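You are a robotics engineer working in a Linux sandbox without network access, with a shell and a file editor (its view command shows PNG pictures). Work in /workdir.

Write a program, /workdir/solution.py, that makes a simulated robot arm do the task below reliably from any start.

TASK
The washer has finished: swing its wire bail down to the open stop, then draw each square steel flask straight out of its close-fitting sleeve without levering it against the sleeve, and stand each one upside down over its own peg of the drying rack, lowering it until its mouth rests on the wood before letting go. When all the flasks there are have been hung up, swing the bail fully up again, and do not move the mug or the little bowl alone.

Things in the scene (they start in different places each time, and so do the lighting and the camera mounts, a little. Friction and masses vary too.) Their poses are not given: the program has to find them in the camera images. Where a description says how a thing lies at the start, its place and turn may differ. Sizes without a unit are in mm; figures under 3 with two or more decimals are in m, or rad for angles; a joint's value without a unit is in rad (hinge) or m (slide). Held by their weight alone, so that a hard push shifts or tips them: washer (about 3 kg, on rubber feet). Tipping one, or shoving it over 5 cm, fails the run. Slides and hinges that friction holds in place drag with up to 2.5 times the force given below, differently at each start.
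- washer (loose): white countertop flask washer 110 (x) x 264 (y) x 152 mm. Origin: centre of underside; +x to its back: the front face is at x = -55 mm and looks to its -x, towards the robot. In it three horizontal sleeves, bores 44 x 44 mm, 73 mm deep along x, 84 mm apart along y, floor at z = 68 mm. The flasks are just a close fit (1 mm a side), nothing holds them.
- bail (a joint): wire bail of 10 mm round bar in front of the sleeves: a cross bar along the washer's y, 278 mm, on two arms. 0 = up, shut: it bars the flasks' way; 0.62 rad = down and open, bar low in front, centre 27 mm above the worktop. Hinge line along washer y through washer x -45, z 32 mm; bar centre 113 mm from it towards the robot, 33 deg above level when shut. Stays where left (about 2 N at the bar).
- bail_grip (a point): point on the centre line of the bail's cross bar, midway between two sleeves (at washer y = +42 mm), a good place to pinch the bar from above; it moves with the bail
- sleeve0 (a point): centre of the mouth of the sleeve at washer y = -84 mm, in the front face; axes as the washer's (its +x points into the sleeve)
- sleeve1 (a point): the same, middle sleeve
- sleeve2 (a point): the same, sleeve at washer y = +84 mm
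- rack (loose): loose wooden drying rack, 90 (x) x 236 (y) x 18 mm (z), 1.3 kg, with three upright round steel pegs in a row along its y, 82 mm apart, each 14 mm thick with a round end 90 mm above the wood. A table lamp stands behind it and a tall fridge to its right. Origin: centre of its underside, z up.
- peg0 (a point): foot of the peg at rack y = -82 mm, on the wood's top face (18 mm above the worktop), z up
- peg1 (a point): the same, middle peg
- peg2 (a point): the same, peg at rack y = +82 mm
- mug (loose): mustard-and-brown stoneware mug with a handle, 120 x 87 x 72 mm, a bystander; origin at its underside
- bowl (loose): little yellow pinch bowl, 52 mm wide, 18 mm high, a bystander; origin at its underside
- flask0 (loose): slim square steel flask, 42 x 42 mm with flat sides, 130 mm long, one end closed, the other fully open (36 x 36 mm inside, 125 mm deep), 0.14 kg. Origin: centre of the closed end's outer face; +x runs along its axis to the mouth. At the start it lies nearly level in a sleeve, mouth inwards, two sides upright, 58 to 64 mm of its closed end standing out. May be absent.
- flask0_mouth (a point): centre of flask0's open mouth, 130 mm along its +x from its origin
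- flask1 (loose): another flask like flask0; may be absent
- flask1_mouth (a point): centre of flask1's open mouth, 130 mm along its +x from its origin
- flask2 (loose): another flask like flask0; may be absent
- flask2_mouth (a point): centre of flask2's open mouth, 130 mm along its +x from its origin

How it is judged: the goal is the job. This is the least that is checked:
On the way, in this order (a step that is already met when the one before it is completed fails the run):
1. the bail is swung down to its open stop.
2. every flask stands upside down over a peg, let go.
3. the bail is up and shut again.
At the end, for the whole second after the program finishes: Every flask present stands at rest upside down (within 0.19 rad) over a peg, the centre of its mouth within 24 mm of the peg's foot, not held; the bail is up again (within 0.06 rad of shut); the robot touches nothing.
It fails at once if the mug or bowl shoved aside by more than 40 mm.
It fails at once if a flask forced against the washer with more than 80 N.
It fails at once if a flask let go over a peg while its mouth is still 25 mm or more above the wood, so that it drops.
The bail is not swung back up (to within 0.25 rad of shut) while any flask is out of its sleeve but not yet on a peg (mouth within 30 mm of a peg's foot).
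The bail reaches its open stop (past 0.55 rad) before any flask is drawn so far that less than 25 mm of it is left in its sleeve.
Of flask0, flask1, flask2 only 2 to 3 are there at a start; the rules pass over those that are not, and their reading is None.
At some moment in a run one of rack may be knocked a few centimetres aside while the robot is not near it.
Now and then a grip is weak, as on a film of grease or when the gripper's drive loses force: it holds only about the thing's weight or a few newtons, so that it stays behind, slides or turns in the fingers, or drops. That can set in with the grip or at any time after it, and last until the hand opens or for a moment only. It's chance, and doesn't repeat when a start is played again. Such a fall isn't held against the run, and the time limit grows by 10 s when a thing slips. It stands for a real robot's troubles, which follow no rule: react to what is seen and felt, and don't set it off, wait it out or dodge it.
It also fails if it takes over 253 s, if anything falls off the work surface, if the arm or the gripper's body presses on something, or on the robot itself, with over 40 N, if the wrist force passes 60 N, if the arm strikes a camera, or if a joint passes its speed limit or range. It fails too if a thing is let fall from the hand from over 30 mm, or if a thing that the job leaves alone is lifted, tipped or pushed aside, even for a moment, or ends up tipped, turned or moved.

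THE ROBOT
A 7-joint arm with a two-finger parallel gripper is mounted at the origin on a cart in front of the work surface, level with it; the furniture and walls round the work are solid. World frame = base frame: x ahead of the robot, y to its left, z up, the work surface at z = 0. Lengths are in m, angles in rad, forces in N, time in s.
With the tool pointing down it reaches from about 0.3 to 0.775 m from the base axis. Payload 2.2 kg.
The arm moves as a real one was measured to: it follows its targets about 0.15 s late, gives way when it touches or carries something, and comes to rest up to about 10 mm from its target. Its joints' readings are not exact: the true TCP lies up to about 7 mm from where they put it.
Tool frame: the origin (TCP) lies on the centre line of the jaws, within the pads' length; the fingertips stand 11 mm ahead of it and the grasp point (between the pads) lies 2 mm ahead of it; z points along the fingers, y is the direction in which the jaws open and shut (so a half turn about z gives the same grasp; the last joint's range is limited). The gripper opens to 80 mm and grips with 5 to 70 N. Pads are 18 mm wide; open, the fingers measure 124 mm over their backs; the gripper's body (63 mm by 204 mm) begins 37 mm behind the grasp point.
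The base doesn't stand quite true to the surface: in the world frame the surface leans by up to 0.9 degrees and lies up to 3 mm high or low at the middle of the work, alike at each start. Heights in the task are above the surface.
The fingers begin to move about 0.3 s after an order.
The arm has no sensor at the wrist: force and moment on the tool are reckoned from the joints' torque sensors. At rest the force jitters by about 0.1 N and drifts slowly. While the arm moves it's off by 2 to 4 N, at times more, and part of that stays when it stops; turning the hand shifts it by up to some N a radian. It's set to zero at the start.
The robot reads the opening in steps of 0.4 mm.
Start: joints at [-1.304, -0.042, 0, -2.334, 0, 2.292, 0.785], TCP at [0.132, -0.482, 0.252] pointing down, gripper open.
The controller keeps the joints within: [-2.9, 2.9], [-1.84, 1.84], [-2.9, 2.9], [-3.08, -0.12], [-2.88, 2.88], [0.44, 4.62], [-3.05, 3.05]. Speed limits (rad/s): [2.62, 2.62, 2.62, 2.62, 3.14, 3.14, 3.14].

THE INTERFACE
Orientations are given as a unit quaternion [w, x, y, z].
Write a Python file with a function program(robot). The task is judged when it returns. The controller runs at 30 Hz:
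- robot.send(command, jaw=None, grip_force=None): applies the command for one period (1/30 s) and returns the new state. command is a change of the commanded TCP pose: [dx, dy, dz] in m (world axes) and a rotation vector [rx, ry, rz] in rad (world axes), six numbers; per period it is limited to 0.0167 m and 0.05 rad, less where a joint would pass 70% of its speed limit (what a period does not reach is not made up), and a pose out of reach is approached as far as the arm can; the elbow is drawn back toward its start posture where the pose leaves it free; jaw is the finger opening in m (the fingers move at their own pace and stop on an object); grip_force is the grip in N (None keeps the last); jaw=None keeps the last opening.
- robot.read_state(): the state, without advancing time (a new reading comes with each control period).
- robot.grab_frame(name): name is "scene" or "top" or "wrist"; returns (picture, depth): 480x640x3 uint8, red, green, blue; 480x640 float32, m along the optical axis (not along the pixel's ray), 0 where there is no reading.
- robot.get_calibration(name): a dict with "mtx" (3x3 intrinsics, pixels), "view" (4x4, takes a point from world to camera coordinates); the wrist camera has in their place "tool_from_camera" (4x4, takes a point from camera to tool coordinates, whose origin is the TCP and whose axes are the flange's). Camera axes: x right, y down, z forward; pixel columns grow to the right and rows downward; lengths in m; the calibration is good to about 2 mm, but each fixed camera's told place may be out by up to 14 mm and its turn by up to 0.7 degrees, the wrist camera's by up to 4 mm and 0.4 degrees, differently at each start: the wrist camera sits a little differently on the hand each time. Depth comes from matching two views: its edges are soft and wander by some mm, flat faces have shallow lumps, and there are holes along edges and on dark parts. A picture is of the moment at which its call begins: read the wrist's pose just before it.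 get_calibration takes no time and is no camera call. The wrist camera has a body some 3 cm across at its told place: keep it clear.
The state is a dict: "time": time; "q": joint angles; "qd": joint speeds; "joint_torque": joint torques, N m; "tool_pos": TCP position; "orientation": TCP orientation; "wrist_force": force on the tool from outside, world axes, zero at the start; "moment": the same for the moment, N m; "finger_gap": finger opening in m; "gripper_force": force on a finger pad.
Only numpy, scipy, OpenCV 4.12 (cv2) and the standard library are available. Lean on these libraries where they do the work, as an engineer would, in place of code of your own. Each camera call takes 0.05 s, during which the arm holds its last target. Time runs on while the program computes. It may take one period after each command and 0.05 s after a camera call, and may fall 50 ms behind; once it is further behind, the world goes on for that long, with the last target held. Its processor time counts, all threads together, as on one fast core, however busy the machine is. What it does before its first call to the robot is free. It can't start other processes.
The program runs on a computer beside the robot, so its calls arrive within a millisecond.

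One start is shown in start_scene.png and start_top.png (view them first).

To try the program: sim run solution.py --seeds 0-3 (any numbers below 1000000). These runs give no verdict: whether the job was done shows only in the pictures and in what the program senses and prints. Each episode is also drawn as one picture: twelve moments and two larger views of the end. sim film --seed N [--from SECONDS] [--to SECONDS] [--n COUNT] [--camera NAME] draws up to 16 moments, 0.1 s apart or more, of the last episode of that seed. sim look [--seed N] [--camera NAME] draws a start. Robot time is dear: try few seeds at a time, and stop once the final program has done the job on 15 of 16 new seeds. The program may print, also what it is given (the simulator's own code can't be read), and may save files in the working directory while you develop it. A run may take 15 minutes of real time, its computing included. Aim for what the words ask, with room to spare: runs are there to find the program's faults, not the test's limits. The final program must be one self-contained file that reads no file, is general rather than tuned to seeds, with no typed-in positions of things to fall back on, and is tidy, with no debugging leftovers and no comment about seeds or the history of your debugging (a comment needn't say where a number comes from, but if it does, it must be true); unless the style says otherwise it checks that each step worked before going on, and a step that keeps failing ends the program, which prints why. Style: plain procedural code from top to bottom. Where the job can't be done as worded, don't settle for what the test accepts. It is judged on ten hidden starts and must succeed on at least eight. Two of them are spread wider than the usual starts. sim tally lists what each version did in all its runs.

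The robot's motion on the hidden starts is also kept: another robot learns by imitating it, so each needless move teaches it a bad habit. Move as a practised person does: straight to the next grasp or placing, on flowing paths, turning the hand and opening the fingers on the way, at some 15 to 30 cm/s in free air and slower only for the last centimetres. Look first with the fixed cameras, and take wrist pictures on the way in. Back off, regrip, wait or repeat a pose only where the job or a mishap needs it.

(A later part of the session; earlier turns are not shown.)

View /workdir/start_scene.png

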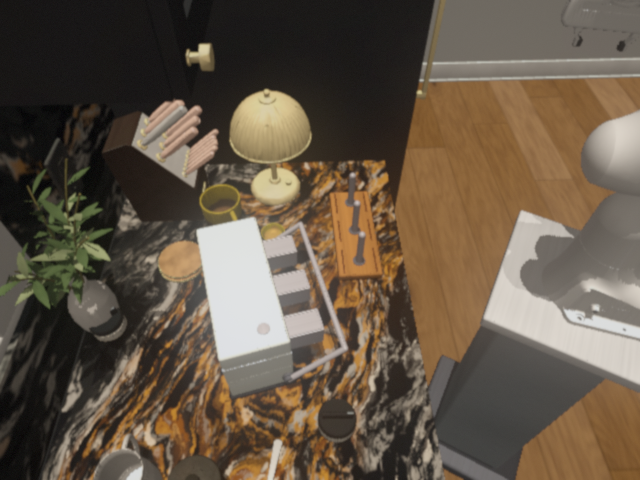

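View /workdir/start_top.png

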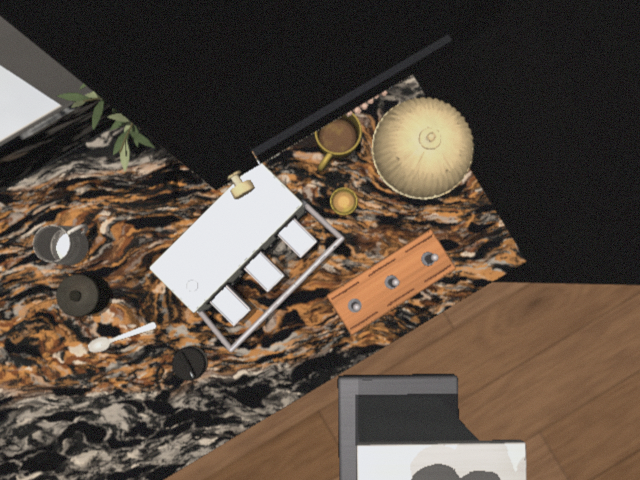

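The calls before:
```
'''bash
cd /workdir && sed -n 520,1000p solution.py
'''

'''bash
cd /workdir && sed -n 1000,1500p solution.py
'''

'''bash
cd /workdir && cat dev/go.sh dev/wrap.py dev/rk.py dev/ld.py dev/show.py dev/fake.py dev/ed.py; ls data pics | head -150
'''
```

```text
    return to_world(tool_frame(state), points[~fingers]), tool_frame(state)


def calibrate_wrist_camera(arm):
    """Shift the camera's told place so that it sees the open fingers where they are."""
    points = depth_points(arm, "wrist", 1, 0.03)
    x, y, z = to_world(arm.camera, points[points[:, 2] < 0.13]).T
    if min(np.sum(y > 0), np.sum(y < 0)) < 1000:
        return
    middle = (np.percentile(y[y > 0], 5) + np.percentile(y[y < 0], 95)) / 2
    pads = np.abs(np.abs(y - middle) - arm.state["finger_gap"] / 2 - 0.004) < 0.002
    ledge = np.median(z[pads & (x < np.percentile(x[pads], 85) - 0.004)])
    face = np.median(x[pads & (z > ledge + 0.003) & (z < ledge + 0.012)])
    error = np.array([face - PAD_FACE, middle, ledge - PAD_LEDGE])
    if np.all(np.abs(error) < 0.006):
        arm.camera[:3, 3] -= error


def fit_ground(points):
    """Coefficients of z = ax + by + c for the work surface among the points."""
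    points = points[(np.abs(points[:, 2]) < 0.04) & (np.hypot(*points[:, :2].T) > 0.28)][::3]
    terms = np.c_[points[:, :2], np.ones(len(points))]
    plane = np.array([0, 0, np.median(points[:, 2])])
    for band in (0.015, 0.008, 0.005, 0.004, 0.003):
        near = np.abs(points[:, 2] - terms @ plane) < band
        plane = np.linalg.lstsq(terms[near], points[near, 2], rcond=None)[0]
    return plane


def fixed_points(arm, name):
    """Points seen by a fixed camera, with z the height above the work surface."""
    view = np.array(arm.robot.get_calibration(name)["view"])
    points = to_local(view, depth_points(arm, name, 2, 0.02))
    plane = fit_ground(points)
    points[:, 2] -= points[:, :2] @ plane[:2] + plane[2]
    points[:, :2] -= points[:, 2:] * -plane[:2]
    return points


def aligned_points(arm, scene, name):
    """World points of a fixed camera, moved to agree with the wrist camera."""
    points = fixed_points(arm, name) + scene.shifts[name]
    points[:, 2] += ground_height(scene, points)
    return points


def height_map(points):
    """Highest point over each cell of the work area, NaN where nothing was seen."""
    cells = np.round((points[:, :2] - MAP_CORNER) / MAP_CELL).astype(int)
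    keep = np.all((cells >= 0) & (cells < MAP_SHAPE), axis=1) & (np.abs(points[:, 2] - 0.07) < 0.1)
    heights = np.full(MAP_SHAPE, np.nan)
    np.fmax.at(heights, tuple(cells[keep].T), points[keep, 2])
    return heights


def rectangle(x, y, yaw, size):
    """Template for a rectangle centred on x = y = 0: +1 inside it and -1 in a band round it."""
    out = np.maximum(np.abs(x * np.cos(yaw) + y * np.sin(yaw)) - size[0] / 2,
                     np.abs(y * np.cos(yaw) - x * np.sin(yaw)) - size[1] / 2)
    template = -np.tanh(out / MAP_CELL) * np.clip((0.02 - out) / 0.01, 0, 1)
    return template * MAP_CELL ** 2 / (size[0] * size[1])


def match_rectangle(votes, size, yaws):
    """The place (x, y, yaw) where a rectangle's template best agrees with the votes; its score."""
    reach = int((np.hypot(*size[:2]) / 2 + 0.02) / MAP_CELL)
    x, y = np.mgrid[-reach:reach + 1, -reach:reach + 1] * MAP_CELL
    votes = votes.astype(np.float32)
    scores = np.array([cv2.filter2D(votes, -1, rectangle(x, y, yaw, size).astype(np.float32),
                                    borderType=cv2.BORDER_CONSTANT) for yaw in yaws])
    turn, row, column = np.unravel_index(np.argmax(scores), scores.shape)
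    patch = np.pad(votes, reach)[row:row + 2 * reach + 1, column:column + 2 * reach + 1]
    simplex = np.r_[[[0, 0, 0]], np.diag([0.004, 0.004, 0.05])] + [0, 0, yaws[turn]]
    best = optimize.minimize(
        lambda p: -np.sum(patch * rectangle(x - p[0], y - p[1], p[2], size)), simplex[0],
        method="Nelder-Mead", options={"initial_simplex": simplex, "xatol": 5e-4, "fatol": 1e-3})
    return best.x + np.r_[MAP_CELLS[row, column], 0], -best.fun


def rack_votes(heights):
    return 1.0 * (np.abs(heights - 0.020) < 0.009) - 1.0 * (heights < 0.011)


def survey(arm):
    """First look with the fixed cameras: washer, flasks, rack and everything to keep clear of."""
    clouds = {name: fixed_points(arm, name) for name in ("top", "scene")}
    yaws = np.radians(np.arange(-90, 90, 7.5))
    places = {}
    for name, points in clouds.items():
        heights = height_map(points)
        lid = np.abs(heights - WASHER_SIZE[2]) < 0.014
        places[name], score = match_rectangle(2.0 * lid - np.isfinite(heights), WASHER_SIZE, yaws)
        if score < 0.3:
            raise GiveUp(f"the {name} camera does not show the washer")
        x, y, yaw = places[name]
        places[name][2] += np.pi * (x * np.cos(yaw) + y * np.sin(yaw) < 0)
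    rack, score = match_rectangle(rack_votes(height_map(clouds["top"])), RACK_SIZE, yaws)
    if score < 0.3:
        raise GiveUp("the top camera does not show the rack")
    washer = np.mean(list(places.values()), axis=0)
    shifts = {name: np.r_[washer[:2] - place[:2], 0] for name, place in places.items()}
    scene = SimpleNamespace(
        washer=frame([*washer[:2], 0], washer[2]), rack=frame([*rack[:2], 0] + shifts["top"], rack[2]),
        shifts=shifts, rack_as_surveyed=True, bail=0.0, ground=np.zeros(3), sleeved={}, hung={}, fallen=[])

    points = np.vstack([clouds[name] + shifts[name] for name in clouds])
    local = to_local(scene.washer, points)
    for sleeve, y in enumerate(SLEEVE_Y):
        top = [FRONT_X - 0.033, y, SLEEVE_Z + FLASK_SIZE[2] / 2]
        if np.sum(box_distance(local, top, [0.036, 0.03, 0.03]) < 0) > 40:
            scene.sleeved[sleeve] = frame([FRONT_X - 0.061, y, SLEEVE_Z])
    if not scene.sleeved:
        raise GiveUp("no flask is to be seen in the washer")

    scene.grid_origin = np.array([0.1, -0.5, 0.0])
    points = points[points[:, 2] > 0.014]
    points = points[things_distance(scene, points, standing_flasks(scene)) > 0.03]
    under_bail = box_distance(to_local(scene.washer, points), [-0.12, 0, 0.06], [0.14, 0.32, 0.12]) < 0
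    points = points[~under_bail & ~on_robot(arm, points)]
    edges = [low + GRID_CELL * (np.arange(count + 1) - 0.5)
             for low, count in zip(scene.grid_origin, GRID_SHAPE)]
    solid = np.histogramdd(points, edges)[0] > 0
    labels = ndimage.label(solid, np.ones((3, 3, 3)))[0]
    solid &= np.bincount(labels.ravel())[labels] > 8
    scene.grid = ndimage.distance_transform_edt(~solid, GRID_CELL) - GRID_CELL / 2
    return scene


def on_robot(arm, points):
    """Which of the points lie on the arm or the hand."""
    frames = link_frames(np.array([arm.state["q"]]))[0]
    corners = np.r_[[0 * UP], frames[[0, 2, 3, 4, 6], :3, 3]]
    near = [rod_distance(points, a, b, 0.14) < 0 for a, b in zip(corners, corners[1:])]
    balls = np.vstack(hand_balls(arm, arm.state["finger_gap"]))
    distance, nearest = cKDTree(ball_centres(frames[7], balls)).query(points)
    return np.any(near, axis=0) | (distance < balls[nearest, 3] + 0.03)


def fit(distance, points, start, bands, most=700):
    """Parameters that bring distance(parameters, points) to zero for the points near the model.

    The parameters are scaled alike; a faint pull keeps those that the points leave open at their
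    start.  Also returns the share of the first band's points that lie on the fitted model."""
    values = np.array(start, float)
    points = points[np.abs(distance(values, points)) < bands[0]]
    if len(points) < 60:
        return values, 0.0
    points = points[::1 + len(points) // most]
    for band in bands:
        near = points[np.abs(distance(values, points)) < band]
        values = optimize.least_squares(
            lambda v: np.r_[distance(v, near), 0.3 * (v - start)], values, loss="soft_l1",
            f_scale=band / 5, xtol=1e-2, ftol=1e-2, max_nfev=6).x
    return values, np.mean(np.abs(distance(values, points)) < 0.0025)


def nudged(thing, values):
    """An upright thing moved by (x, y, z) and turned by the last value, at 0.1 m from its axis."""
    return frame(thing[:3, 3] + values[:3], heading(thing) + values[3] / 0.1)


def see_washer(scene, points, bands=(0.012, 0.004)):
    """Refine the washer's place from wrist points."""
    def distance(values, near):
        washer = nudged(scene.washer, values)
        return np.min([washer_distance(washer, near), bail_distance(washer, scene.bail, near)]
                      + [flask_distance(washer @ f, near) for f in scene.sleeved.values()], axis=0)

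    points = points[height_above_ground(scene, points) > 0.02]
    values, share = fit(distance, points, np.zeros(4), bands)
    if share < 0.6 or abs(values[2]) > 0.006:
        return False
    scene.washer = nudged(scene.washer, values)
    return True


def see_sleeve(scene, points, sleeve):
    """The flask standing out of a sleeve, in the washer's frame, or None if none is seen."""
    x, y, z = to_local(scene.washer, points).T
    out, above = FRONT_X - x, z - SLEEVE_Z - FLASK_SIZE[2] / 2
    top = ((np.abs(y - SLEEVE_Y[sleeve]) < 0.013) & (out > 0.008) & (out < FLASK_SIZE[0])
           & (above < 0.006) & (above > -0.006 - 0.2 * out))
    if top.sum() < 60:
        return None
    end = np.percentile(out[top], 99)
    top &= out < end - 0.005
    if top.sum() < 40:
        return None
    slope, lip = np.polyfit(out[top], above[top], 1)
    if abs(lip) > 0.005 or np.std(above[top] - slope * out[top]) > 0.002:
        return None
    return frame([FRONT_X - end, SLEEVE_Y[sleeve], SLEEVE_Z + lip + slope * end], dip=slope)


def see_bail(scene, points):
    """Read the bail's angle from wrist points; False if its bar is not seen."""
    local = to_local(scene.washer, points) - HINGE
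    near = (np.abs(local[:, 1]) < 0.125) & (np.abs(np.hypot(local[:, 0], local[:, 2]) - BAIL_REACH) < 0.007)
    points = points[near & (height_above_ground(scene, points) > 0.012)]
    for flask in standing_flasks(scene):
        points = points[flask_distance(flask, points) > 0.005]
    angles = np.arange(-0.05, BAIL_OPEN + 0.05, 0.01)
    votes = [np.sum(np.exp(-(bail_distance(scene.washer, angle, points[::2]) / 0.0015) ** 2))
             for angle in angles]
    if max(votes) < 15:
        return False
    scene.bail = np.clip(angles[np.argmax(votes)], 0, BAIL_OPEN)
    return True


def see_rack(scene, points, eye):
    """Refine the rack's place from the pegs in wrist points; False if it is not where it was."""
    local, eye = to_local(scene.rack, points), to_local(scene.rack, eye)
    middle, half = RACK_SIZE[2] + PEG_HEIGHT / 2, PEG_HEIGHT / 2 - 0.014
    shafts, rays = local[np.abs(local[:, 2] - middle) < half], local - eye
    seen, errors, seen_through = [], [], False
    for y in [y for peg, y in enumerate(PEG_Y) if peg not in scene.hung]:
        near = shafts[np.hypot(shafts[:, 0], shafts[:, 1] - y) < 0.034]
        face = np.median(near[:, :2], axis=0) if len(near) >= 20 else None
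        if (face is not None and np.ptp(near[:, 2]) > 0.015
                and np.mean(np.linalg.norm(near[:, :2] - face, axis=1) < PEG_RADIUS + 0.002) > 0.8):
            sight = (face - eye[:2]) / np.linalg.norm(face - eye[:2])
            seen.append(y)
            errors.append(face + 0.85 * PEG_RADIUS * sight - [0, y])
        else:
            share = rays[:, :2] @ ([0, y] - eye[:2]) / np.sum(rays[:, :2] ** 2, axis=1)
            passing = np.abs(eye + share[:, None] * rays - [0, y, middle])[(share > 0) & (share < 0.85)]
            seen_through |= np.sum(np.all(passing < [0.003, 0.003, half], axis=1)) > 40
    if not seen:
        return not seen_through
    errors, spread = np.array(errors), np.array(seen) - np.mean(seen)
    turn = -spread @ errors[:, 0] / (spread @ spread + 0.001)
    wood = local[box_distance(local, RACK_SIZE[2] * UP, RACK_SIZE * [0.8, 0.9, 1]) < 0, 2]
    lift = np.median(wood) - RACK_SIZE[2] if len(wood) > 50 else 0.0
    rack = scene.rack @ frame([*errors.mean(0) + [turn * np.mean(seen), 0], lift], turn)
    in_place = np.linalg.norm(errors, axis=1).max() < 0.017
    if in_place and scene.rack_as_surveyed:
        scene.shifts["top"][:2] += rack[:2, 3] - scene.rack[:2, 3]
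    scene.rack, scene.rack_as_surveyed = rack, False
    return in_place


def check_rack(arm, scene):
    """Look from the top for flasks missing from the rack; False if it is not where it was."""
    heights = height_map(fixed_points(arm, "top") + scene.shifts["top"])
    x, y = np.moveaxis(MAP_CELLS - scene.rack[:2, 3], -1, 0)
    votes = rack_votes(heights) * (np.hypot(x, y) < 0.23)
    yaw = heading(scene.rack)
    place, score = match_rectangle(votes, RACK_SIZE, yaw + np.radians([-12, 0, 12]))
    gain = score - np.sum(votes * rectangle(x, y, yaw, RACK_SIZE))
    moved = np.linalg.norm(place[:2] - scene.rack[:2, 3])
    in_place = moved + PEG_Y[2] * abs(place[2] - yaw) < 0.02 or gain < 0.04 + 0.05 * score
    if not in_place:
        print(f"the rack has moved by {moved * 1000:.0f} mm")
        scene.rack, scene.rack_as_surveyed = frame([*place[:2], scene.rack[2, 3]], place[2]), False
    for peg in list(scene.hung):
        around = heights[np.linalg.norm(MAP_CELLS - peg_foot(scene, peg)[:2], axis=-1) < 0.024]
        if np.mean(around < RACK_SIZE[2] + 0.015) > 0.4 and not np.any(around > FLASK_SIZE[0]):
            print(f"the flask is not on peg {peg}")
            del scene.hung[peg]
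    return in_place


def spot_fallen_flask(arm, scene):
    """Rough frame of a flask that lies or stands where nothing should be, or None."""
    points = np.r_[aligned_points(arm, scene, "top"), aligned_points(arm, scene, "scene"),
                   wrist_points(arm)[0]]
    points = points[np.abs(height_above_ground(scene, points) - 0.1) < 0.072]
    points = points[(clutter_distance(scene, points) > 0.01) & ~on_robot(arm, points)]
    heights = height_map(points[things_distance(scene, points, standing_flasks(scene)) > 0.012])
    patches = ndimage.label(ndimage.binary_opening(ndimage.binary_closing(np.isfinite(heights)),
                                                   np.ones((4, 4))))[0]
    sizes = np.bincount(patches.ravel(), minlength=2)[1:]
    patch = (patches == 1 + np.argmax(sizes)) & np.isfinite(heights)
    if patch.sum() < 60:
        return None
    cells, heights = MAP_CELLS[patch], heights[patch]
    middle, sides, degrees = cv2.minAreaRect(cells.astype(np.float32))
    yaw = np.radians(degrees + 90 * (sides[1] > sides[0]))
    if max(sides) < 0.08 and np.median(heights) > FLASK_SIZE[0] - 0.025:
        return frame([*middle, np.percentile(heights, 75)], yaw, np.pi / 2)
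    along, across = ((cells - middle) @ frame(0, yaw)[:2, :2]).T
    ridge = (np.abs(along) < 0.35 * max(sides)) & (np.abs(across) < 0.014)
    slope, top = np.polyfit(along[ridge], heights[ridge], 1)
    centre = frame([*middle, top - FLASK_SIZE[2] / 2 * np.hypot(1, slope)], yaw, -np.arctan(slope))
    return centre @ frame(FLASK_SIZE * [-0.5, 0, 0])


def see_fallen_flask(scene, points, flask):
    """Refine a fallen flask's frame from wrist points; None if they do not show it."""
    def moved(values):
        middle = frame(FLASK_SIZE * [0.5, 0, 0])
        return displaced(flask @ middle, values / [1, 1, 1, 0.04, 0.04, 0.04]) @ np.linalg.inv(middle)

    points = points[flask_distance(flask, points) < 0.025]
    points = points[height_above_ground(scene, points) > 0.006]
    points = points[things_distance(scene, points, other_flasks(scene, flask)) > 0.005]
    values, share = fit(lambda v, near: flask_distance(moved(v), near), points, np.zeros(6),
                        (0.025, 0.01, 0.005, 0.003))
    return moved(values) if share > 0.6 else None


def mouth_first(flask, points, eye):
    """The flask's frame with its x axis towards the open end, or None if no end is in view."""
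    for trial in (flask, flask @ frame(FLASK_SIZE * [1, 0, 0], np.pi)):
        origin, rays = to_local(trial, eye), (points - eye) @ trial[:3, :3]
        if origin[0] > -0.2 * np.linalg.norm(origin):
            continue
        rays = rays[rays[:, 0] > 0.001]
        share = -origin[0] / rays[:, 0]
        through = np.abs(origin + share[:, None] * rays).max(1) < 0.014
        beyond = ((1 - share) * np.linalg.norm(rays, axis=1))[through]
        if np.sum(beyond > -0.008) > 20:
            is_open = np.median(beyond[beyond > -0.008]) > 0.009
            return trial @ frame(FLASK_SIZE * [1, 0, 0], np.pi) if is_open else trial
    return None


def in_hand(lean, inset=GRIP_INSET, beside=0.0):
    """A held flask's frame in the tool frame; lean is how far its mouth points along the fingers."""
    flask = frame(0.002 * UP, dip=-lean) @ np.diag([1, -1, -1, 1])
    return flask @ frame([-inset, 0, beside])


def hold_of(flask, tool):
    """The (lean, inset, beside) with which a hand at this tool frame holds the flask."""
    axis = flask[:3, 0] @ tool[:3, :3]
    inset, _, beside = to_local(flask, to_world(tool, 0.002 * UP))
    return np.array([np.arctan2(axis[2], axis[0]), inset, -beside])


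def see_held(points, tool, hold):
    """The held flask's (lean, inset, beside) from wrist points, or None if it is not there."""
    points = to_local(tool, points)
    points = points[(np.abs(points[:, 1]) < 0.016) & (np.linalg.norm(points, axis=1) < 0.145)]
    if len(points) < 100:
        return None
    few = points[::1 + len(points) // 150]
    leans = hold[0] + np.radians(np.arange(-42, 130, 6))
    votes = [np.sum(np.exp(-(flask_distance(in_hand(lean, *hold[1:]), few) / 0.007) ** 2))
             for lean in leans]
    scale = np.array([0.06, 1, 1])
    start = np.array([leans[np.argmax(votes)], *hold[1:]]) * scale
    values, share = fit(lambda v, near: flask_distance(in_hand(*v / scale), near),
                        points, start, (0.015, 0.004), 300)
    return values / scale if share > 0.6 else None


# ---------------------------------------------------------------- the bail

def bar_waypoint(scene, y, angle, turn, standoff, speed):
    """The hand, turned from the washer's heading, with the bar this far ahead of its TCP."""
    attitude = np.r_[0, 0, 0, heading(scene.washer) + turn[0], turn[1:]]
    bar = to_world(scene.washer, bar_centre(angle, y))
    return waypoint(attitude, speed, bar - standoff * hand_frames(attitude)[:3, 2])


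def pressing_arrival(scene, y, pitch):
    """Waypoints that bring the fingertips down on the bar and go with it to just past its stop."""
    touch, turn = FINGERTIP + BAR_RADIUS, (0, pitch, 0)
    start = min(scene.bail, BAIL_OPEN - 0.2) - 0.03
    stages = [(start, touch + 0.10, FAST), (start, touch + 0.04, BRISK), (start, touch, SLOW),
              ((start + BAIL_OPEN - 0.1) / 2, touch, SLOW + 0.03), (BAIL_OPEN - 0.1, touch, SLOW - 0.02),
              (BAIL_OPEN + 0.03, touch, CREEP / 2)]
    return [bar_waypoint(scene, y, angle, turn, standoff, speed) for angle, standoff, speed in stages]


def open_bail(arm, scene):
    """Press the bar down to its stop with the fingertips; True if it is then seen there."""
    places = [(y, pitch) for y in (-0.042, 0.0, 0.042, 0.084, 0.115) for pitch in (0.1, 0.2)]
    options = [(departure(arm), pressing_arrival(scene, *place)) for place in places]
    if not scene.ground.any():
        options = [([waypoint(arm.pose, FAST)], arrival) for _, arrival in options]
    chosen, waypoints, cost = best_route(arm, scene, options, FLASK_JAW, standing_flasks(scene),
                                         bail=False)
    if cost > 100:
        raise GiveUp("there is no room to press the bail down")
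    poses = timed(arm, waypoints)
    to_go = np.linalg.norm(poses[:, :3] - poses[-1, :3], axis=1)
    stroke = np.linalg.norm(waypoints[-4, :3] - waypoints[-1, :3])
    looks = {np.flatnonzero(to_go > stroke + distance)[-1] for distance in (0.065, 0.025)}
    shift = wanted = np.zeros(7)
    pushes = []
    for k, pose in enumerate(poses):
        shift = eased(shift, wanted)
        step(arm, pose + shift)
        if k in looks:
            points = wrist_points(arm)[0]
            if scene.ground.any():
                see_washer(scene, points)
            else:
                meet_washer(scene, points)
            wanted = pressing_arrival(scene, *places[chosen])[-1] - waypoints[-1]
        pushes.append(force(arm)[2])
        if bumped(arm) or (to_go[k] < 0.007 and pushes[-1] > np.median(pushes[-20:]) + 4):
            break
    halt(arm, press=-0.005)
    return see_bail(scene, wrist_points(arm, 3)[0]) and scene.bail > BAIL_OPEN - 0.03


def meet_washer(scene, points):
    """First wrist picture of the washer: tie what the fixed cameras saw to the hand's reckoning."""
    scene.ground = fit_ground(points)
    for thing in (scene.washer, scene.rack):
        thing[2, 3] = ground_height(scene, thing[:3, 3])
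    before = scene.washer[:3, 3].copy()
    if not see_washer(scene, points, (0.025, 0.01, 0.004)):
        raise GiveUp("the wrist camera does not find the washer where the fixed cameras saw it")
    correction = (scene.washer[:3, 3] - before) * [1, 1, 0]
    for place in (scene.grid_origin, scene.rack[:3, 3], *scene.shifts.values()):
        place += correction


def pinching_route(scene, y, side, tilt):
    """Waypoints that bring the fingers astride the bar, that swing it shut, and that leave it.

    The hand leans away from the washer so that its body clears it, the more the nearer it is."""
    def waypoints(*stages):
        return [bar_waypoint(scene, y, angle, (side * np.pi / 2, 0, -side * lean(angle, standoff)), standoff, speed)
                for angle, standoff, speed in stages]

    def lean(angle, standoff):
        return np.interp(angle, [0, BAIL_OPEN], [0.38, tilt]) - 2.5 * standoff

    bail = scene.bail
    return (waypoints((bail, 0.10, FAST), (bail, 0.04, BRISK), (bail, 0, SLOW)),
            waypoints((bail, 0, SLOW), (0.75 * bail, 0, BRISK), (0.45 * bail, 0, BRISK),
                      (0.15 * bail, 0, SLOW), (-0.035, 0, CREEP / 2)),
            waypoints((0, 0, BRISK), (0, 0.025, BRISK), (0, 0.05, BRISK)))


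def shut_bail(arm, scene):
    """Pinch the bar from above and swing it up to its stop; True if it is then seen there."""
    places = [(y, side, tilt) for y in (-0.042, 0.0, 0.042, 0.08, 0.112) for side in (1, -1)
              for tilt in (0.2, 0.3)]
    options = [(departure(arm), sum(pinching_route(scene, *place)[:2], [])) for place in places]
    chosen, waypoints, cost = best_route(arm, scene, options, BAR_JAW, standing_flasks(scene),
                                         bail=False)
    if cost > 100:
        raise GiveUp("there is no room to pinch the bail")
    wait_for_fingers(arm)
    waypoints = waypoints[:-5]
    poses = timed(arm, waypoints)
    look = np.flatnonzero(np.linalg.norm(poses[:, :3] - poses[-1, :3], axis=1) > 0.055)[-1]
    shift = wanted = np.zeros(7)
    for k, pose in enumerate(poses):
        shift = eased(shift, wanted)
        if np.linalg.norm(pose[:3] - poses[0, :3]) > 0.05 or k == look:
            arm.jaw, arm.grip = BAR_JAW, BAR_GRIP
        step(arm, pose + shift)
        if k == look:
            points = wrist_points(arm)[0]
            see_bail(scene, points)
            see_washer(scene, points)
            wanted = pinching_route(scene, *places[chosen])[0][-1] - waypoints[-1]
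        if bumped(arm):
            return False
    order_fingers(arm, 0.0)
    check_rack(arm, scene)
    wait_for_fingers(arm)

    _, swing, leave = pinching_route(scene, *places[chosen])
    along = np.r_[swing[-1][:3] - swing[0][:3], 0, 0, 0]
    along /= np.linalg.norm(along)
    unloaded, pulls = arm.sag.copy(), []
    for pose in timed(arm, np.array(swing)) if len(scene.hung) == scene.count else []:
        step(arm, pose)
        arm.sag = unloaded + along * (along @ (arm.sag - unloaded))
        pulls.append(-force(arm) @ along[:3])
        at_stop = np.linalg.norm(pose[:3] - swing[-1][:3]) < 0.005 and pulls[-1] > np.median(pulls) + 3.5
        if at_stop or bumped(arm) or arm.state["finger_gap"] < BAR_RADIUS:
            break
    arm.sag, arm.jaw, arm.ordered = unloaded, BAR_JAW, arm.state["time"]
    halt(arm)
    wait_for_fingers(arm)
    for pose in timed(arm, np.array(leave) + np.r_[arm.pose - leave[0][:6], 0]):
        step(arm, pose)
    points = wrist_points(arm, 3)[0]
    see_bail(scene, points)
    see_washer(scene, points)
    return see_bail(scene, points) and scene.bail < 0.035
```

```text
    return see_bail(scene, points) and scene.bail < 0.035


# ---------------------------------------------------------------- the flasks

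def grasp_pose(flask, lean, near_yaw):
    return hand_pose(flask @ np.linalg.inv(in_hand(lean)), near_yaw)


def grasp_arrival(grasp, slant):
    """Waypoints that slide the open fingers over a flask, slanting in from its closed end."""
    way = np.array([-np.sin(slant) * np.cos(grasp[3]), -np.sin(slant) * np.sin(grasp[3]), np.cos(slant)])
    return [waypoint(grasp, FAST, 0.075 * way), waypoint(grasp, BRISK, 0.035 * way),
            waypoint(grasp, SLOW)]


def seat_pose(scene, peg, hold, yaw):
    """The pose in which the held flask stands upright on the wood round a peg."""
    pose = np.array([0, 0, 0, yaw, hold[0] - np.pi / 2, 0])
    mouth = to_world(hand_frames(pose) @ in_hand(*hold), FLASK_SIZE * [1, 0, 0])
    pose[:3] = peg_foot(scene, peg) - mouth
    return pose


def seat_arrival(seat):
    """Waypoints that bring the mouth over the peg and straight down to the wood."""
    return [waypoint(seat, speed, height * UP) for height, speed in
            ((PEG_HEIGHT + 0.045, BRISK + 0.04), (PEG_HEIGHT - 0.012, SLOW), (0.04, BRISK),
             (0.012, SLOW), (0.0, CREEP))]


def draw_departure(scene, grasp, sleeve):
    """Waypoints that draw a flask straight out of its sleeve, or lift it if it is in none."""
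    if sleeve is None:
        return [waypoint(grasp, speed, height * UP) for height, speed in
                ((0, SLOW), (0.02, SLOW), (0.06, BRISK), (0.13, FAST))]
    flask = scene.sleeved[sleeve]
    inside = flask[0, 3] + FLASK_SIZE[0] - FRONT_X
    rise = scene.washer[:2, 0] @ scene.ground[:2]
    out = -scene.washer[:3, 0] - rise * UP
    droop = flask[2, 0] - rise
    level = waypoint(grasp, SLOW, droop * (FLASK_SIZE[0] - inside - GRIP_INSET) * UP)
    level[4] -= droop
    lifted = waypoint(level, BRISK + 0.03, (inside + 0.018) * out + 0.075 * UP)
    lifted[4] = 0.0
    return [waypoint(grasp, SLOW), waypoint(level, SLOW + 0.02, (inside - 0.002) * out),
            waypoint(level, SLOW, (inside + 0.016) * out), lifted]


def seat_yaws(arm, scene, peg, hold, yaw, flasks):
    """Headings of the hand round a peg, best first by room and turning, and the best one's cost."""
    yaws = yaw + np.radians(np.arange(-200, 201, 8))
    foot = peg_foot(scene, peg)
    poses = np.tile(seat_pose(scene, peg, hold, 0.0), (len(yaws), 1))
    poses[:, :3] = foot + Rotation.from_euler("z", yaws).apply(poses[0, :3] - foot)
    poses[:, 3] = yaws
    lowering = poses[:, None] + np.outer([0, 0.05, 0.11], [0, 0, 1, 0, 0, 0])
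    cost = hand_crowding(arm, scene, lowering, FLASK_JAW, flasks) + np.abs(yaws - yaw) / TURN_RATE
    cost += 100 * (np.abs(yaws - np.arctan2(foot[1], foot[0])) > 3.05)
    return yaws[np.argsort(cost)], cost.min()


def choose_peg(arm, scene):
    """The next peg: the rack fills from its far end, so the hand never reaches past a flask."""
    pegs = sorted(range(len(PEG_Y)),
                  key=lambda peg: -np.linalg.norm(peg_foot(scene, peg) - scene.washer[:3, 3]))
    if not scene.hung and scene.count < len(pegs):
        far, near = (seat_yaws(arm, scene, peg, (LEANS[1],), heading(scene.washer), [])[1]
                     for peg in (pegs[0], pegs[-1]))
        return pegs[0] if far < near else pegs[1]
    filled = max([pegs.index(peg) for peg in scene.hung], default=-1)
    return next(peg for peg in pegs[filled + 1:] + pegs if peg not in scene.hung)


def grips_on(flask, sleeve):
    """The (lean, pose) pairs in which the hand could take a flask from above by its closed end."""
    radial = np.arctan2(flask[1, 3], flask[0, 3])
    if sleeve is not None:
        return [(lean, grasp_pose(flask, lean, radial)) for lean in LEANS]
    grips = []
    for quarter in range(4):
        rolled = displaced(flask, np.r_[0, 0, 0, flask[:3, 0] * quarter * np.pi / 2])
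        for lean in np.radians([6, 18, 30, 45, 60, 75, 90]):
            pose = grasp_pose(rolled, lean, radial + np.pi / 4)
            if abs(pose[4]) < 0.85 and abs(pose[5]) < 0.8:
                grips.append((lean, pose))
    return grips


def plan_grasp(arm, scene, flask, sleeve, peg):
    """The grip for a flask, chosen with the hanging in mind: its lean, the way there, the cost."""
    flasks, others = standing_flasks(scene), other_flasks(scene, flask)
    grips = grips_on(flask, sleeve)
    if not grips:
        return None, None, np.inf
    leave = departure(arm)
    routes = np.array([route(leave, grasp_arrival(grasp, 0.5)) for _, grasp in grips])
    joints = predict(arm.state["q"], spline(routes, 8))[0][:, -1]
    which, carries = [], []
    for k, (lean, grasp) in enumerate(grips):
        for yaw in seat_yaws(arm, scene, peg, (lean,), grasp[3], others)[0][:4]:
            which.append(k)
            carries.append(route(draw_departure(scene, grasp, sleeve),
                                 seat_arrival(seat_pose(scene, peg, (lean,), yaw))))
    held = np.array([in_hand(grips[k][0]) for k in which])
    later = route_costs(arm, scene, joints[which], np.array(carries), FLASK_SIZE[1], others, held)
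    slants = (0.2, 0.8)
    later = np.repeat(np.minimum(later.reshape(len(grips), -1).min(1), 50), len(slants))
    options = [(leave, grasp_arrival(grasp, slant)) for _, grasp in grips for slant in slants]
    chosen, waypoints, cost = best_route(arm, scene, options, FLASK_JAW, flasks, later)
    return grips[chosen // len(slants)][0], waypoints, cost


def plan_carry(arm, scene, peg, hold, departures, blind_cost):
    """The way by one of the departures to the held flask's seat round a peg, and its cost.

    A way on which the wrist camera never sees the pegs costs blind_cost more."""
    flasks = standing_flasks(scene)
    yaws = seat_yaws(arm, scene, peg, hold, arm.pose[3], flasks)[0][:8]
    options = [(leave, seat_arrival(seat_pose(scene, peg, hold, yaw)))
               for leave in departures for yaw in yaws]
    views = np.array([peg_view(arm, scene, spline(route(*option), 3), hold).max() for option in options])
    held = np.array([in_hand(*hold)] * len(options))
    return best_route(arm, scene, options, FLASK_SIZE[1], flasks,
                      blind_cost * np.clip(1 - views / 0.6, 0, 1), held)[1:]


def fresh_departures(arm, seat, look):
    """Departures from mid-carry; if the rack needs a look, also by way of a view from either side."""
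    rise = np.clip(seat[2] + PEG_HEIGHT + 0.025 - arm.pose[2], 0.004, 0.09)
    leave = departure(arm, rise, back=0.0)
    departures = [leave]
    for side in (-1, 1) if look else ():
        view = waypoint(leave[-1], FAST, frame(0, arm.pose[3])[:3, :3] @ [0.08, side * 0.07, 0])
        view[4] = max(view[4], -0.3)
        departures.append([*leave[:2], view])
    return departures


def flask_at(scene, sleeve):
    """The frame of the flask in a sleeve, or of the first fallen one if sleeve is None."""
    return scene.fallen[0] if sleeve is None else scene.washer @ scene.sleeved[sleeve]


def look_at_flask(arm, scene, sleeve):
    """Update a flask's place from a wrist picture, or forget it and return False if it is gone."""
    points = wrist_points(arm)[0]
    if sleeve is None:
        flask = see_fallen_flask(scene, points, scene.fallen[0])
        scene.fallen[:1] = [] if flask is None else [flask]
        return flask is not None
    see_washer(scene, points)
    scene.sleeved[sleeve] = see_sleeve(scene, points, sleeve)
    if scene.sleeved[sleeve] is None:
        del scene.sleeved[sleeve]
    return sleeve in scene.sleeved


def reach_for_flask(arm, scene, sleeve, peg):
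    """Bring the open fingers round a flask; the flask's frame, turned to suit the hand, or None."""
    flask = flask_at(scene, sleeve)
    lean, inset, beside = hold_of(flask, tool_frame(arm.state))
    grasp = grasp_pose(flask, lean, arm.pose[3])
    in_line = sleeve is not None and abs(beside) < 0.015 and abs(grasp[3] - arm.pose[3]) < 0.1
    if in_line and np.linalg.norm(grasp[:3] - arm.pose[:3]) < 0.06:
        waypoints = np.linspace(waypoint(arm.pose, BRISK), waypoint(grasp, SLOW), 3)
    else:
        lean, waypoints, cost = plan_grasp(arm, scene, flask, sleeve, peg)
        if cost > 100:
            raise GiveUp("there is no room for the hand to take the next flask")
    wait_for_fingers(arm)
    poses = timed(arm, waypoints)
    planned = np.linalg.inv(flask) @ hand_frames(poses[-1])
    far = np.flatnonzero(np.linalg.norm(poses[:, :3] - poses[-1, :3], axis=1) > 0.04)
    shift = wanted = np.zeros(7)
    for k, pose in enumerate(poses):
        shift = eased(shift, wanted)
        step(arm, pose + shift)
        if len(far) and k == far[-1]:
            if not look_at_flask(arm, scene, sleeve):
                halt(arm)
                return None
            flask = flask_at(scene, sleeve)
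            grasp = (hand_pose(flask @ planned, pose[3]) if sleeve is None
                     else grasp_pose(flask, lean, pose[3]))
            wanted = np.r_[grasp - poses[-1, :6], 0]
        if bumped(arm):
            return None
    arm.pose = (poses[-1] + wanted)[:6]
    settle(arm, 0.005)
    return hand_frames(arm.pose) @ in_hand(lean)


def peg_view(arm, scene, poses, hold):
    """For each pose, the share of the free pegs that the wrist camera sees past the held flask."""
    spots = np.array([peg_foot(scene, peg) + height * UP for height in (0.01, 0.035, 0.06, 0.085)
                      for peg in range(len(PEG_Y)) if peg not in scene.hung])
    seen = ball_centres(np.linalg.inv(hand_frames(poses) @ arm.camera), spots)
    inside = np.all(np.abs(seen[..., :2]) < seen[..., 2:] * [0.7, 0.52], axis=-1)
    rays = seen[:, :, None] / np.linalg.norm(seen, axis=-1)[..., None, None] * np.linspace(0.06, 0.2, 12)[:, None]
    hidden = flask_distance(np.linalg.inv(arm.camera) @ in_hand(*hold), rays).min(-1) < 0.004
    return np.mean(inside & ~hidden, axis=1)


def holding(arm):
    return arm.state["finger_gap"] > FLASK_SIZE[1] - 0.008


def carry(arm, scene, peg, hold, waypoints, inside):
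    """Take the held flask, with this length in a sleeve, to just over its peg, watching all the way.

    Returns how it went ("arrived", "lost", "turned" in the fingers, or "rack" not as planned),
    the hold as last seen, and the rest of the poses."""
    poses = timed(arm, waypoints)
    seat = poses[-1, :6]
    over_peg = np.flatnonzero(poses[:, 2] > seat[2] + PEG_HEIGHT + 0.008)[-1]
    view = peg_view(arm, scene, poses[:max(over_peg - 15, 1)], hold)
    good = np.flatnonzero(view >= 0.75 * view.max()) + 3
    looks = {np.argmax(poses[:, 2] > poses[0, 2] + 0.035), over_peg - 8}
    looks |= {good[len(good) // 3], good[-1]} if view.any() else set()
    shift = wanted = np.zeros(7)
    for k, pose in enumerate(poses[:over_peg]):
        shift = eased(shift, wanted)
        step(arm, pose + shift)
        still_inside = inside - np.linalg.norm(pose[:3] - poses[0, :3]) > 0.025
        if not holding(arm) or (still_inside and arm.state["gripper_force"] < FLASK_GRIP / 3):
            return "lost", hold, None
        if bumped(arm):
            return "lost" if still_inside else "rack", hold, None
        if k in looks:
            points, tool = wrist_points(arm)
            seen = see_held(points, tool, hold)
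            hold = hold if seen is None else seen
            points = points[flask_distance(tool @ in_hand(*hold), points) > 0.015]
            if not see_rack(scene, points, (tool @ arm.camera)[:3, 3]):
                return "rack", hold, None
            wanted = np.r_[seat_pose(scene, peg, hold, seat[3]) - seat, 0]
            if np.linalg.norm(wanted[:3]) > 0.025 or abs(wanted[4]) > 0.12:
                return "turned", hold, None
    return "arrived", hold, poses[over_peg:] + wanted


def lower_onto_peg(arm, scene, poses, hold):
    """Go down the poses until the flask bears on something; True if it is round the peg, on the wood."""
    seat = poses[-1]
    mouth = to_world(in_hand(*hold), FLASK_SIZE * [1, 0, 0])
    if not check_rack(arm, scene):
        return False
    for _ in range(20):
        aside = to_world(tool_frame(arm.state), mouth) - to_world(hand_frames(seat), mouth)
        if np.linalg.norm(aside[:2]) < 0.008:
            break
        step(arm, poses[0])
    pushes = []
    further = seat - np.outer(np.arange(1, 16) * CREEP * PERIOD, [0, 0, 1, 0, 0, 0, 0])
    for pose in np.r_[poses[:-5], further]:
        step(arm, pose, firm=pose[2] > seat[2] + 0.005)
        pushes.append(force(arm)[2])
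        height = arm.state["tool_pos"][2] - seat[2]
        if len(pushes) > 6 and pushes[-1] - np.median(pushes[-20:-4]) > (4 if height < 0.015 else 8):
            break
    halt(arm, press=0.003)
    return height < 0.02 and check_rack(arm, scene)


def hang_flask(arm, scene, sleeve, peg, flask):
    """Grip the flask between the fingers, draw it and stand it over a peg; True if it hangs there."""
    arm.grip = FLASK_GRIP
    order_fingers(arm, 0.0)
    for _ in range(7):
        step(arm, arm.pose)
    look = not check_rack(arm, scene)
    grasp = hand_pose(tool_frame(arm.state), arm.pose[3])
    hold = hold_of(flask, tool_frame(arm.state))
    departures = [draw_departure(scene, grasp, sleeve)]
    arm.sag += difference(hand_frames(grasp), hand_frames(arm.pose)) / 2
    arm.pose = grasp
    if sleeve is None:
        inside = 0.0
        del scene.fallen[0]
    else:
        inside = scene.sleeved.pop(sleeve)[0, 3] + FLASK_SIZE[0] - FRONT_X
    for _ in range(2 * TRIES):
        waypoints, cost = plan_carry(arm, scene, peg, hold, departures, 10 if look else 2)
        if cost > 100:
            raise GiveUp(f"there is no room to hang a flask on peg {peg}")
        wait_for_fingers(arm)
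        outcome, hold, lowering = carry(arm, scene, peg, hold, waypoints, inside)
        if outcome == "arrived" and lower_onto_peg(arm, scene, lowering, hold) and holding(arm):
            scene.hung[peg] = np.linalg.inv(scene.rack) @ tool_frame(arm.state) @ in_hand(*hold)
            return True
        halt(arm)
        if outcome == "lost" or not holding(arm):
            print("the grip on the flask has failed")
            return False
        print("the flask has turned in the fingers" if outcome == "turned" else "the peg is not as planned")
        if outcome == "rack":
            check_rack(arm, scene)
        inside, look = 0.0, outcome != "turned"
        departures = fresh_departures(arm, seat_pose(scene, peg, hold, 0.0), look)
    raise GiveUp(f"the flask will not go over peg {peg}")


def move_to(arm, scene, poses):
    """Move the empty hand to whichever of the poses is easiest to reach."""
    options = [(departure(arm), [waypoint(pose, FAST, 0.01 * UP), waypoint(pose, FAST)]) for pose in poses]
    waypoints, cost = best_route(arm, scene, options, FLASK_JAW, standing_flasks(scene))[1:]
    if cost > 100:
        raise GiveUp("there is no room to go and look for the fallen flask")
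    for pose in timed(arm, waypoints):
        step(arm, pose)
        if bumped(arm):
            return
    settle(arm, 0.01)


def viewpoints(arm, flask):
    """Hand poses from which the wrist camera sees a fallen flask and into one of its ends."""
    middle = to_world(flask, FLASK_SIZE * [0.5, 0, 0])
    radial = np.arctan2(middle[1], middle[0])
    poses = []
    for side in (-1, 1):
        away = side * flask[:3, 0] * [1, 1, 0]
        eye = middle + 0.16 * away + 0.24 * UP
        sight = -0.4 * away - UP
        sight /= np.linalg.norm(sight)
        for yaw in radial + np.radians([-45, 0, 45, 90, 135]):
            down = np.cross(sight, [np.sin(yaw), -np.cos(yaw), 0])
            down /= np.linalg.norm(down)
            camera = np.r_[np.c_[np.cross(down, sight), down, sight, eye], [[0, 0, 0, 1]]]
            poses.append(hand_pose(camera @ np.linalg.inv(arm.camera), yaw))
    return poses


def find_lost_flask(arm, scene):
    """Find the flask that fell and note it as fallen, or as hung if it landed over a peg."""
    check_rack(arm, scene)
    flask = spot_fallen_flask(arm, scene)
    if flask is None:
        bearings = np.arctan2(arm.pose[1], arm.pose[0]) + np.array([-0.7, 0.7])
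        move_to(arm, scene, [np.array([0.33 * np.cos(b), 0.33 * np.sin(b), 0.32, b, 0, 0]) for b in bearings])
        flask = spot_fallen_flask(arm, scene)
    if flask is None:
        raise GiveUp("a flask fell and is nowhere to be seen")
    scene.fallen.append(flask)
    move_to(arm, scene, viewpoints(arm, flask))
    points, tool = wrist_points(arm, 3)
    flask = see_fallen_flask(scene, points, flask)
    scene.fallen.pop()
    if flask is not None:
        flask = mouth_first(flask, points, (tool @ arm.camera)[:3, 3])
    if flask is None:
        return
    mouth = to_world(flask, FLASK_SIZE * [1, 0, 0])
    for peg in range(len(PEG_Y)):
        if flask[2, 0] < -0.98 and np.linalg.norm(mouth - peg_foot(scene, peg)) < 0.022:
            scene.hung[peg] = np.linalg.inv(scene.rack) @ flask
            return
    scene.fallen.append(flask)


def fetch_next_flask(arm, scene):
    """One try at taking a flask to the rack; True if it hangs there."""
    if len(standing_flasks(scene)) < scene.count:
        find_lost_flask(arm, scene)
    if len(standing_flasks(scene)) < scene.count or len(scene.hung) == scene.count:
        return False
    peg = choose_peg(arm, scene)
    sleeve = None if scene.fallen else min(scene.sleeved)
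    flask = reach_for_flask(arm, scene, sleeve, peg)
    if flask is None:
        return False
    hung = hang_flask(arm, scene, sleeve, peg, flask)
    order_fingers(arm, FLASK_JAW)
    if not hung:
        wait_for_fingers(arm)
        flask = None if sleeve is None else see_sleeve(scene, wrist_points(arm)[0], sleeve)
        if flask is not None:
            scene.sleeved[sleeve] = flask
    return hung


# ---------------------------------------------------------------- the job

def unload_washer(robot):
    arm = start_arm(robot)
    calibrate_wrist_camera(arm)
    scene = survey(arm)
    scene.count = len(scene.sleeved)

    if not any(open_bail(arm, scene) for _ in range(TRIES)):
        raise GiveUp("the bail does not go down to its stop")

    mishaps = 0
    while mishaps < 2 * TRIES:
        if len(scene.hung) < scene.count:
            mishaps += not fetch_next_flask(arm, scene)
        elif shut_bail(arm, scene):
            print(f"{scene.count} flasks hung up and the bail shut")
            return
        else:
            mishaps += 1
    raise GiveUp(f"too many failed tries, with {len(scene.hung)} of {scene.count} flasks hung up"
                 f" and the bail at {scene.bail:.2f} rad")


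def program(robot):
    cv2.setNumThreads(1)
    try:
        unload_washer(robot)
    except GiveUp as reason:
        print(f"Gave up: {reason}.")
```

```text
#!/bin/bash
cd /workdir; cat solution.py dev/wrap.py > dev/run.py
[ -n "$2" ] && sed -i "/^#EXTRA/r $2" dev/run.py
sim run dev/run.py --seeds $1

# ======== dev recorder
import pickle as _pk, os as _os, time as _tm, traceback as _tb
_prog = program
_LOG = dict(steps=[], frames=[], calls=[], marks=[])
class _Proxy:
    def __init__(s, r): s.r = r
    def send(s, c, jaw=None, grip_force=None):
        if _HOOK: jaw, grip_force = _HOOK(s, jaw, grip_force)
        st = s.r.send(c, jaw=jaw, grip_force=grip_force); _LOG['steps'].append((np.array(c), jaw, st, _ARM[0].pose.copy(), _ARM[0].sag.copy())); return st
    def read_state(s): return s.r.read_state()
    def grab_frame(s, n):
        st = s.r.read_state(); f = s.r.grab_frame(n); _LOG['frames'].append((n, st, f)); return f
    def get_calibration(s, n): return s.r.get_calibration(n)
_ARM = [None]; _HOOK = None; _R = [None]; _SC = [None]; _PHASE = ['']
def _t(): return _ARM[0].state['time'] if _ARM[0] else 0
def _trace(name, show, before=False):
    if name not in globals(): return
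    f = globals()[name]
    def g(*a, **k):
        t0 = _tm.process_time(); ts = _t(); _LOG['marks'].append((ts, name))
        if before: _PHASE[0] = name
        r = f(*a, **k)
        if name == 'start_arm': _ARM[0] = r
        if name == 'survey': _SC[0] = r
        _LOG['calls'].append('%5.1f-%5.1f w%3.0f %s [%.0fms] %s' % (ts, _t(), _tm.time() - _W0, name, 1e3 * (_tm.process_time() - t0), show(a, r))); return r
    globals()[name] = g
def _p(T): return '%.1f %.1f %.1f y%.2f' % (*(T[:3, 3] * 1e3), np.degrees(heading(T)))
_trace('start_arm', lambda a, r: '')
_trace('survey', lambda a, r: 'W %s R %s %s' % (_p(r.washer), _p(r.rack), list(r.sleeved)))
_trace('see_washer', lambda a, r: '%s %s' % (r, _p(a[0].washer)))
_trace('see_rack', lambda a, r: '%s %s' % (r, _p(a[0].rack)))
_trace('check_rack', lambda a, r: '%s %s' % (r, _p(a[1].rack)))
_trace('see_bail', lambda a, r: '%s %.3f' % (r, a[0].bail))
_trace('see_sleeve', lambda a, r: None if r is None else _p(r) + ' dip %.1f' % np.degrees(-r[2, 0]))
_trace('see_held', lambda a, r: None if r is None else '%.1f %.1f %.1f' % (np.degrees(r[0]), r[1] * 1e3, r[2] * 1e3))
_trace('plan_grasp', lambda a, r: 'lean %.0f cost %.1f' % (np.degrees(r[0]), r[2]))
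_trace('plan_carry', lambda a, r: 'peg %d yaw %.0f cost %.1f' % (a[2], np.degrees(r[0][-1, 3]), r[1]))
for _n in ('open_bail', 'shut_bail', 'hang_flask', 'find_lost_flask', 'move_to'): _trace(_n, lambda a, r: r, True)
_trace('lower_onto_peg', lambda a, r: '%s h %.1f F %s' % (r, (a[0].state['tool_pos'][2] - a[2][-1][2]) * 1e3, np.round(force(a[0]), 1)), True)
_trace('reach_for_flask', lambda a, r: 'miss %s' % np.round(miss(a[0]) * 1e3), True)
_trace('carry', lambda a, r: r[0], True)
for _n in ('spot_fallen_flask', 'see_fallen_flask', 'mouth_first'): _trace(_n, lambda a, r: None if r is None else _p(r) + ' axis %s' % np.round(r[:3, 0], 2))
_trace('hold_of', lambda a, r: '%.1f %.1f %.1f' % (np.degrees(r[0]), r[1] * 1e3, r[2] * 1e3))
_W0 = _tm.time()
#EXTRA
def program(robot):
    try: _prog(_Proxy(robot))
    except Exception: print(_tb.format_exc()[-1500:])
    finally:
        _LOG['cal'] = {n: robot.get_calibration(n) for n in ('top', 'scene', 'wrist')}
        _LOG['camera'] = _ARM[0].camera; _LOG['scene'] = _SC[0]
        k = 0
        while True:
            try: fd = _os.open('/workdir/data/run%d.pkl' % k, _os.O_CREAT | _os.O_EXCL | _os.O_WRONLY); break
            except FileExistsError: k += 1
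        open('/workdir/data/run%d.txt' % k, 'w').write('\n'.join(_LOG['calls']) + '\n'); print('log', k)
        _LOG['frames'] = [(n, st, (cv2.imencode('.jpg', f[0])[1], cv2.imencode('.png', (np.clip(f[1], 0, 6) * 1e4).astype(np.uint16))[1])) for n, st, f in _LOG['frames']]
        _LOG['scene'].grid = _LOG['scene'].grid.astype(np.float16)
        _pk.dump(_LOG, _os.fdopen(fd, 'wb'))
import sys,pickle,re,copy,numpy as np,cv2
sys.path.insert(0,'/workdir'); import solution as S
from types import SimpleNamespace as NS
class R:
    def __init__(s,L,f): s.L=L;s.f=f
    def read_state(s): return s.f[1]
    def grab_frame(s,n): return s.f[2]
    def get_calibration(s,n): return s.L['cal'][n]
def arm_for(L,f): return NS(robot=R(L,f),camera=L['camera'],state=f[1])
if __name__=='__main__':
  L=pickle.load(open('data/run1.pkl','rb')); sc=L['scene']; sc.rack=S.frame([.5042,.0402,.0021],np.radians(16.39)); ims=[]
  for f in L['frames']:
    if f[0]=='wrist' and (9.9<f[1]['time']<10.7 or 6.9<f[1]['time']<7.3):
        P,T=S.wrist_points(arm_for(L,f),2); Q=S.to_local(sc.rack,P); Q=Q[(Q[:,2]>.008)&(Q[:,2]<.115)]
        im=np.zeros((500,500,3),np.uint8); i=(250-Q[:,0]*3000).astype(int); j=(450-Q[:,1]*3000).astype(int); ok=(i>=0)&(i<500)&(j>=0)&(j<500)
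        im[i[ok],j[ok]]=cv2.applyColorMap((Q[ok,2]*2200).astype(np.uint8),cv2.COLORMAP_TURBO)[:,0]
        cv2.rectangle(im,(450-354,250-135),(600,250+135),(255,255,255)); cv2.circle(im,(450-246,250),21,(255,255,255)); ims.append(im)
  cv2.imwrite('pics/hm.png',np.hstack(ims))
import pickle,cv2,numpy as np
def load(k):
    L=pickle.load(open(f'/workdir/data/run{k}.pkl','rb'))
    if L['frames'][0][2][0].ndim<3: L['frames']=[(n,st,(cv2.imdecode(f[0],1),cv2.imdecode(f[1],-1).astype(np.float32)/1e4)) for n,st,f in L['frames']]
    L['scene'].grid=L['scene'].grid.astype(float)
    return L
import sys,pickle,numpy as np,cv2
sys.path.insert(0,'/workdir'); import solution as S
np.set_printoptions(precision=1,suppress=True,linewidth=200)
from ld import load; L=load(sys.argv[1])
if len(sys.argv)>2:
    a,b=float(sys.argv[2]),float(sys.argv[3]); n=int(sys.argv[4]) if len(sys.argv)>4 else 1; W=L['scene'].washer
    for c,jaw,s,pose,sag in [x for x in L['steps'] if a<=x[2]['time']<=b][::n]:
        print('%5.2f'%s['time'],'ref',S.to_local(W,pose[:3])*1e3,'at',S.to_local(W,s['tool_pos'])*1e3,np.degrees(S.hand_pose(S.tool_frame(s),pose[3])[3:]),'sag',sag[:3]@W[:3,:3]*1e3,'F',s['wrist_force']@W[:3,:3],'gap %.1f/%.0f gf %.1f'%(s['finger_gap']*1e3,jaw*1e3,s['gripper_force']))
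else:
    ims=[]
    for n,s,(rgb,d) in L['frames'][3:]:
        im=cv2.resize(rgb[...,::-1],(400,300),interpolation=cv2.INTER_AREA); cv2.putText(im,'%s %.1f'%(n,s['time']),(5,20),0,.7,(0,255,0),2); ims.append(im)
    while len(ims)%5: ims.append(ims[0]*0)
    cv2.imwrite('pics/hm.png',np.vstack([np.hstack(ims[i:i+5]) for i in range(0,len(ims),5)]))
import sys,pickle,time,numpy as np,cv2
sys.path.insert(0,'/workdir')
import solution as S
class Fake:
    def __init__(s,k): s.d=pickle.load(open(f'/workdir/data/cap{k}.pkl','rb'))
    def read_state(s): return s.d['state']
    def grab_frame(s,n): return s.d[n]
    def get_calibration(s,n): return s.d[n+'_cal']
if __name__=='__main__':
  cv2.setNumThreads(1); ims=[]
  for k in range(12):
    arm=S.start_arm(Fake(k)); t=time.process_time(); c=arm.camera.copy(); S.calibrate_wrist_camera(arm); sc=S.survey(arm)
    print(k,'%.2fs'%(time.process_time()-t),np.round((arm.camera-c)[:3,3]*1e3,1),np.round(sc.washer[:2,3],3),'%.1f'%np.degrees(S.heading(sc.washer)),np.round(sc.rack[:2,3],3),'%.1f'%np.degrees(S.heading(sc.rack)),list(sc.sleeved))
    solid=sc.grid[:,:,:45]<0; H=(solid*np.arange(45)).max(2)
    im=cv2.applyColorMap((H*5.6).astype(np.uint8),cv2.COLORMAP_TURBO); im[H==0]=0
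    g=np.moveaxis(np.indices(H.shape),0,-1)*.01+sc.grid_origin[:2]
    im[(S.things_distance(sc,np.dstack([g,H*0+.012]),[])<0.003)&(H==0)]=128
    ims.append(cv2.resize(im[::-1,::-1],None,fx=4,fy=4,interpolation=0))
  cv2.imwrite('pics/hm.png',np.vstack([np.hstack(ims[i*3:i*3+3]) for i in range(4)]))
s=open('/workdir/solution.py').read()
def rep(a,b):
    global s
    assert s.count(a)>=1,a
    s=s.replace(a,b)
def between(a,b,new):
    global s
    i=s.index(a); j=s.index(b,i) if b else len(s); s=s[:i]+new+s[j:]
def save(): open('/workdir/solution.py','w').write(s)
data:
cap0.pkl
cap1.pkl
cap10.pkl
cap11.pkl
cap2.pkl
cap3.pkl
cap4.pkl
cap5.pkl
cap6.pkl
cap7.pkl
cap8.pkl
cap9.pkl
exp1.pkl
jid.pkl
layouts.pkl
run0.pkl
run0.txt
run1.pkl
run1.txt
run10.pkl
run10.txt
run11.pkl
run12.pkl
run13.pkl
run13.txt
run14.pkl
run14.txt
run15.pkl
run15.txt
run16.pkl
run16.txt
run17.pkl
run17.txt
run18.pkl
run18.txt
run19.pkl
run19.txt
run2.pkl
run2.txt
run20.pkl
run20.txt
run21.pkl
run21.txt
run22.pkl
run22.txt
run23.pkl
run23.txt
run24.pkl
run24.txt
run3.pkl
run3.txt
run4.pkl
run4.txt
run5.pkl
run5.txt
run6.pkl
run6.txt
run7.pkl
run7.txt
run8.pkl
run8.txt
run9.pkl

pics:
d0.png
film_13_3.png
film_14_3.png
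film_18_0.png
film_18_1.png
film_18_2.png
film_18_3.png
film_22_0.png
film_22_1.png
film_22_4.png
film_22_7.png
film_26_0.png
film_26_10.png
film_26_4.png
film_26_7.png
film_30_0.png
film_30_10.png
film_30_4.png
film_30_7.png
film_38_0.png
film_38_11.png
film_38_12.png
film_38_13.png
film_38_14.png
film_38_15.png
film_38_16.png
film_38_7.png
hm.png
m_scene.png
m_top.png
part_0_7.png
```

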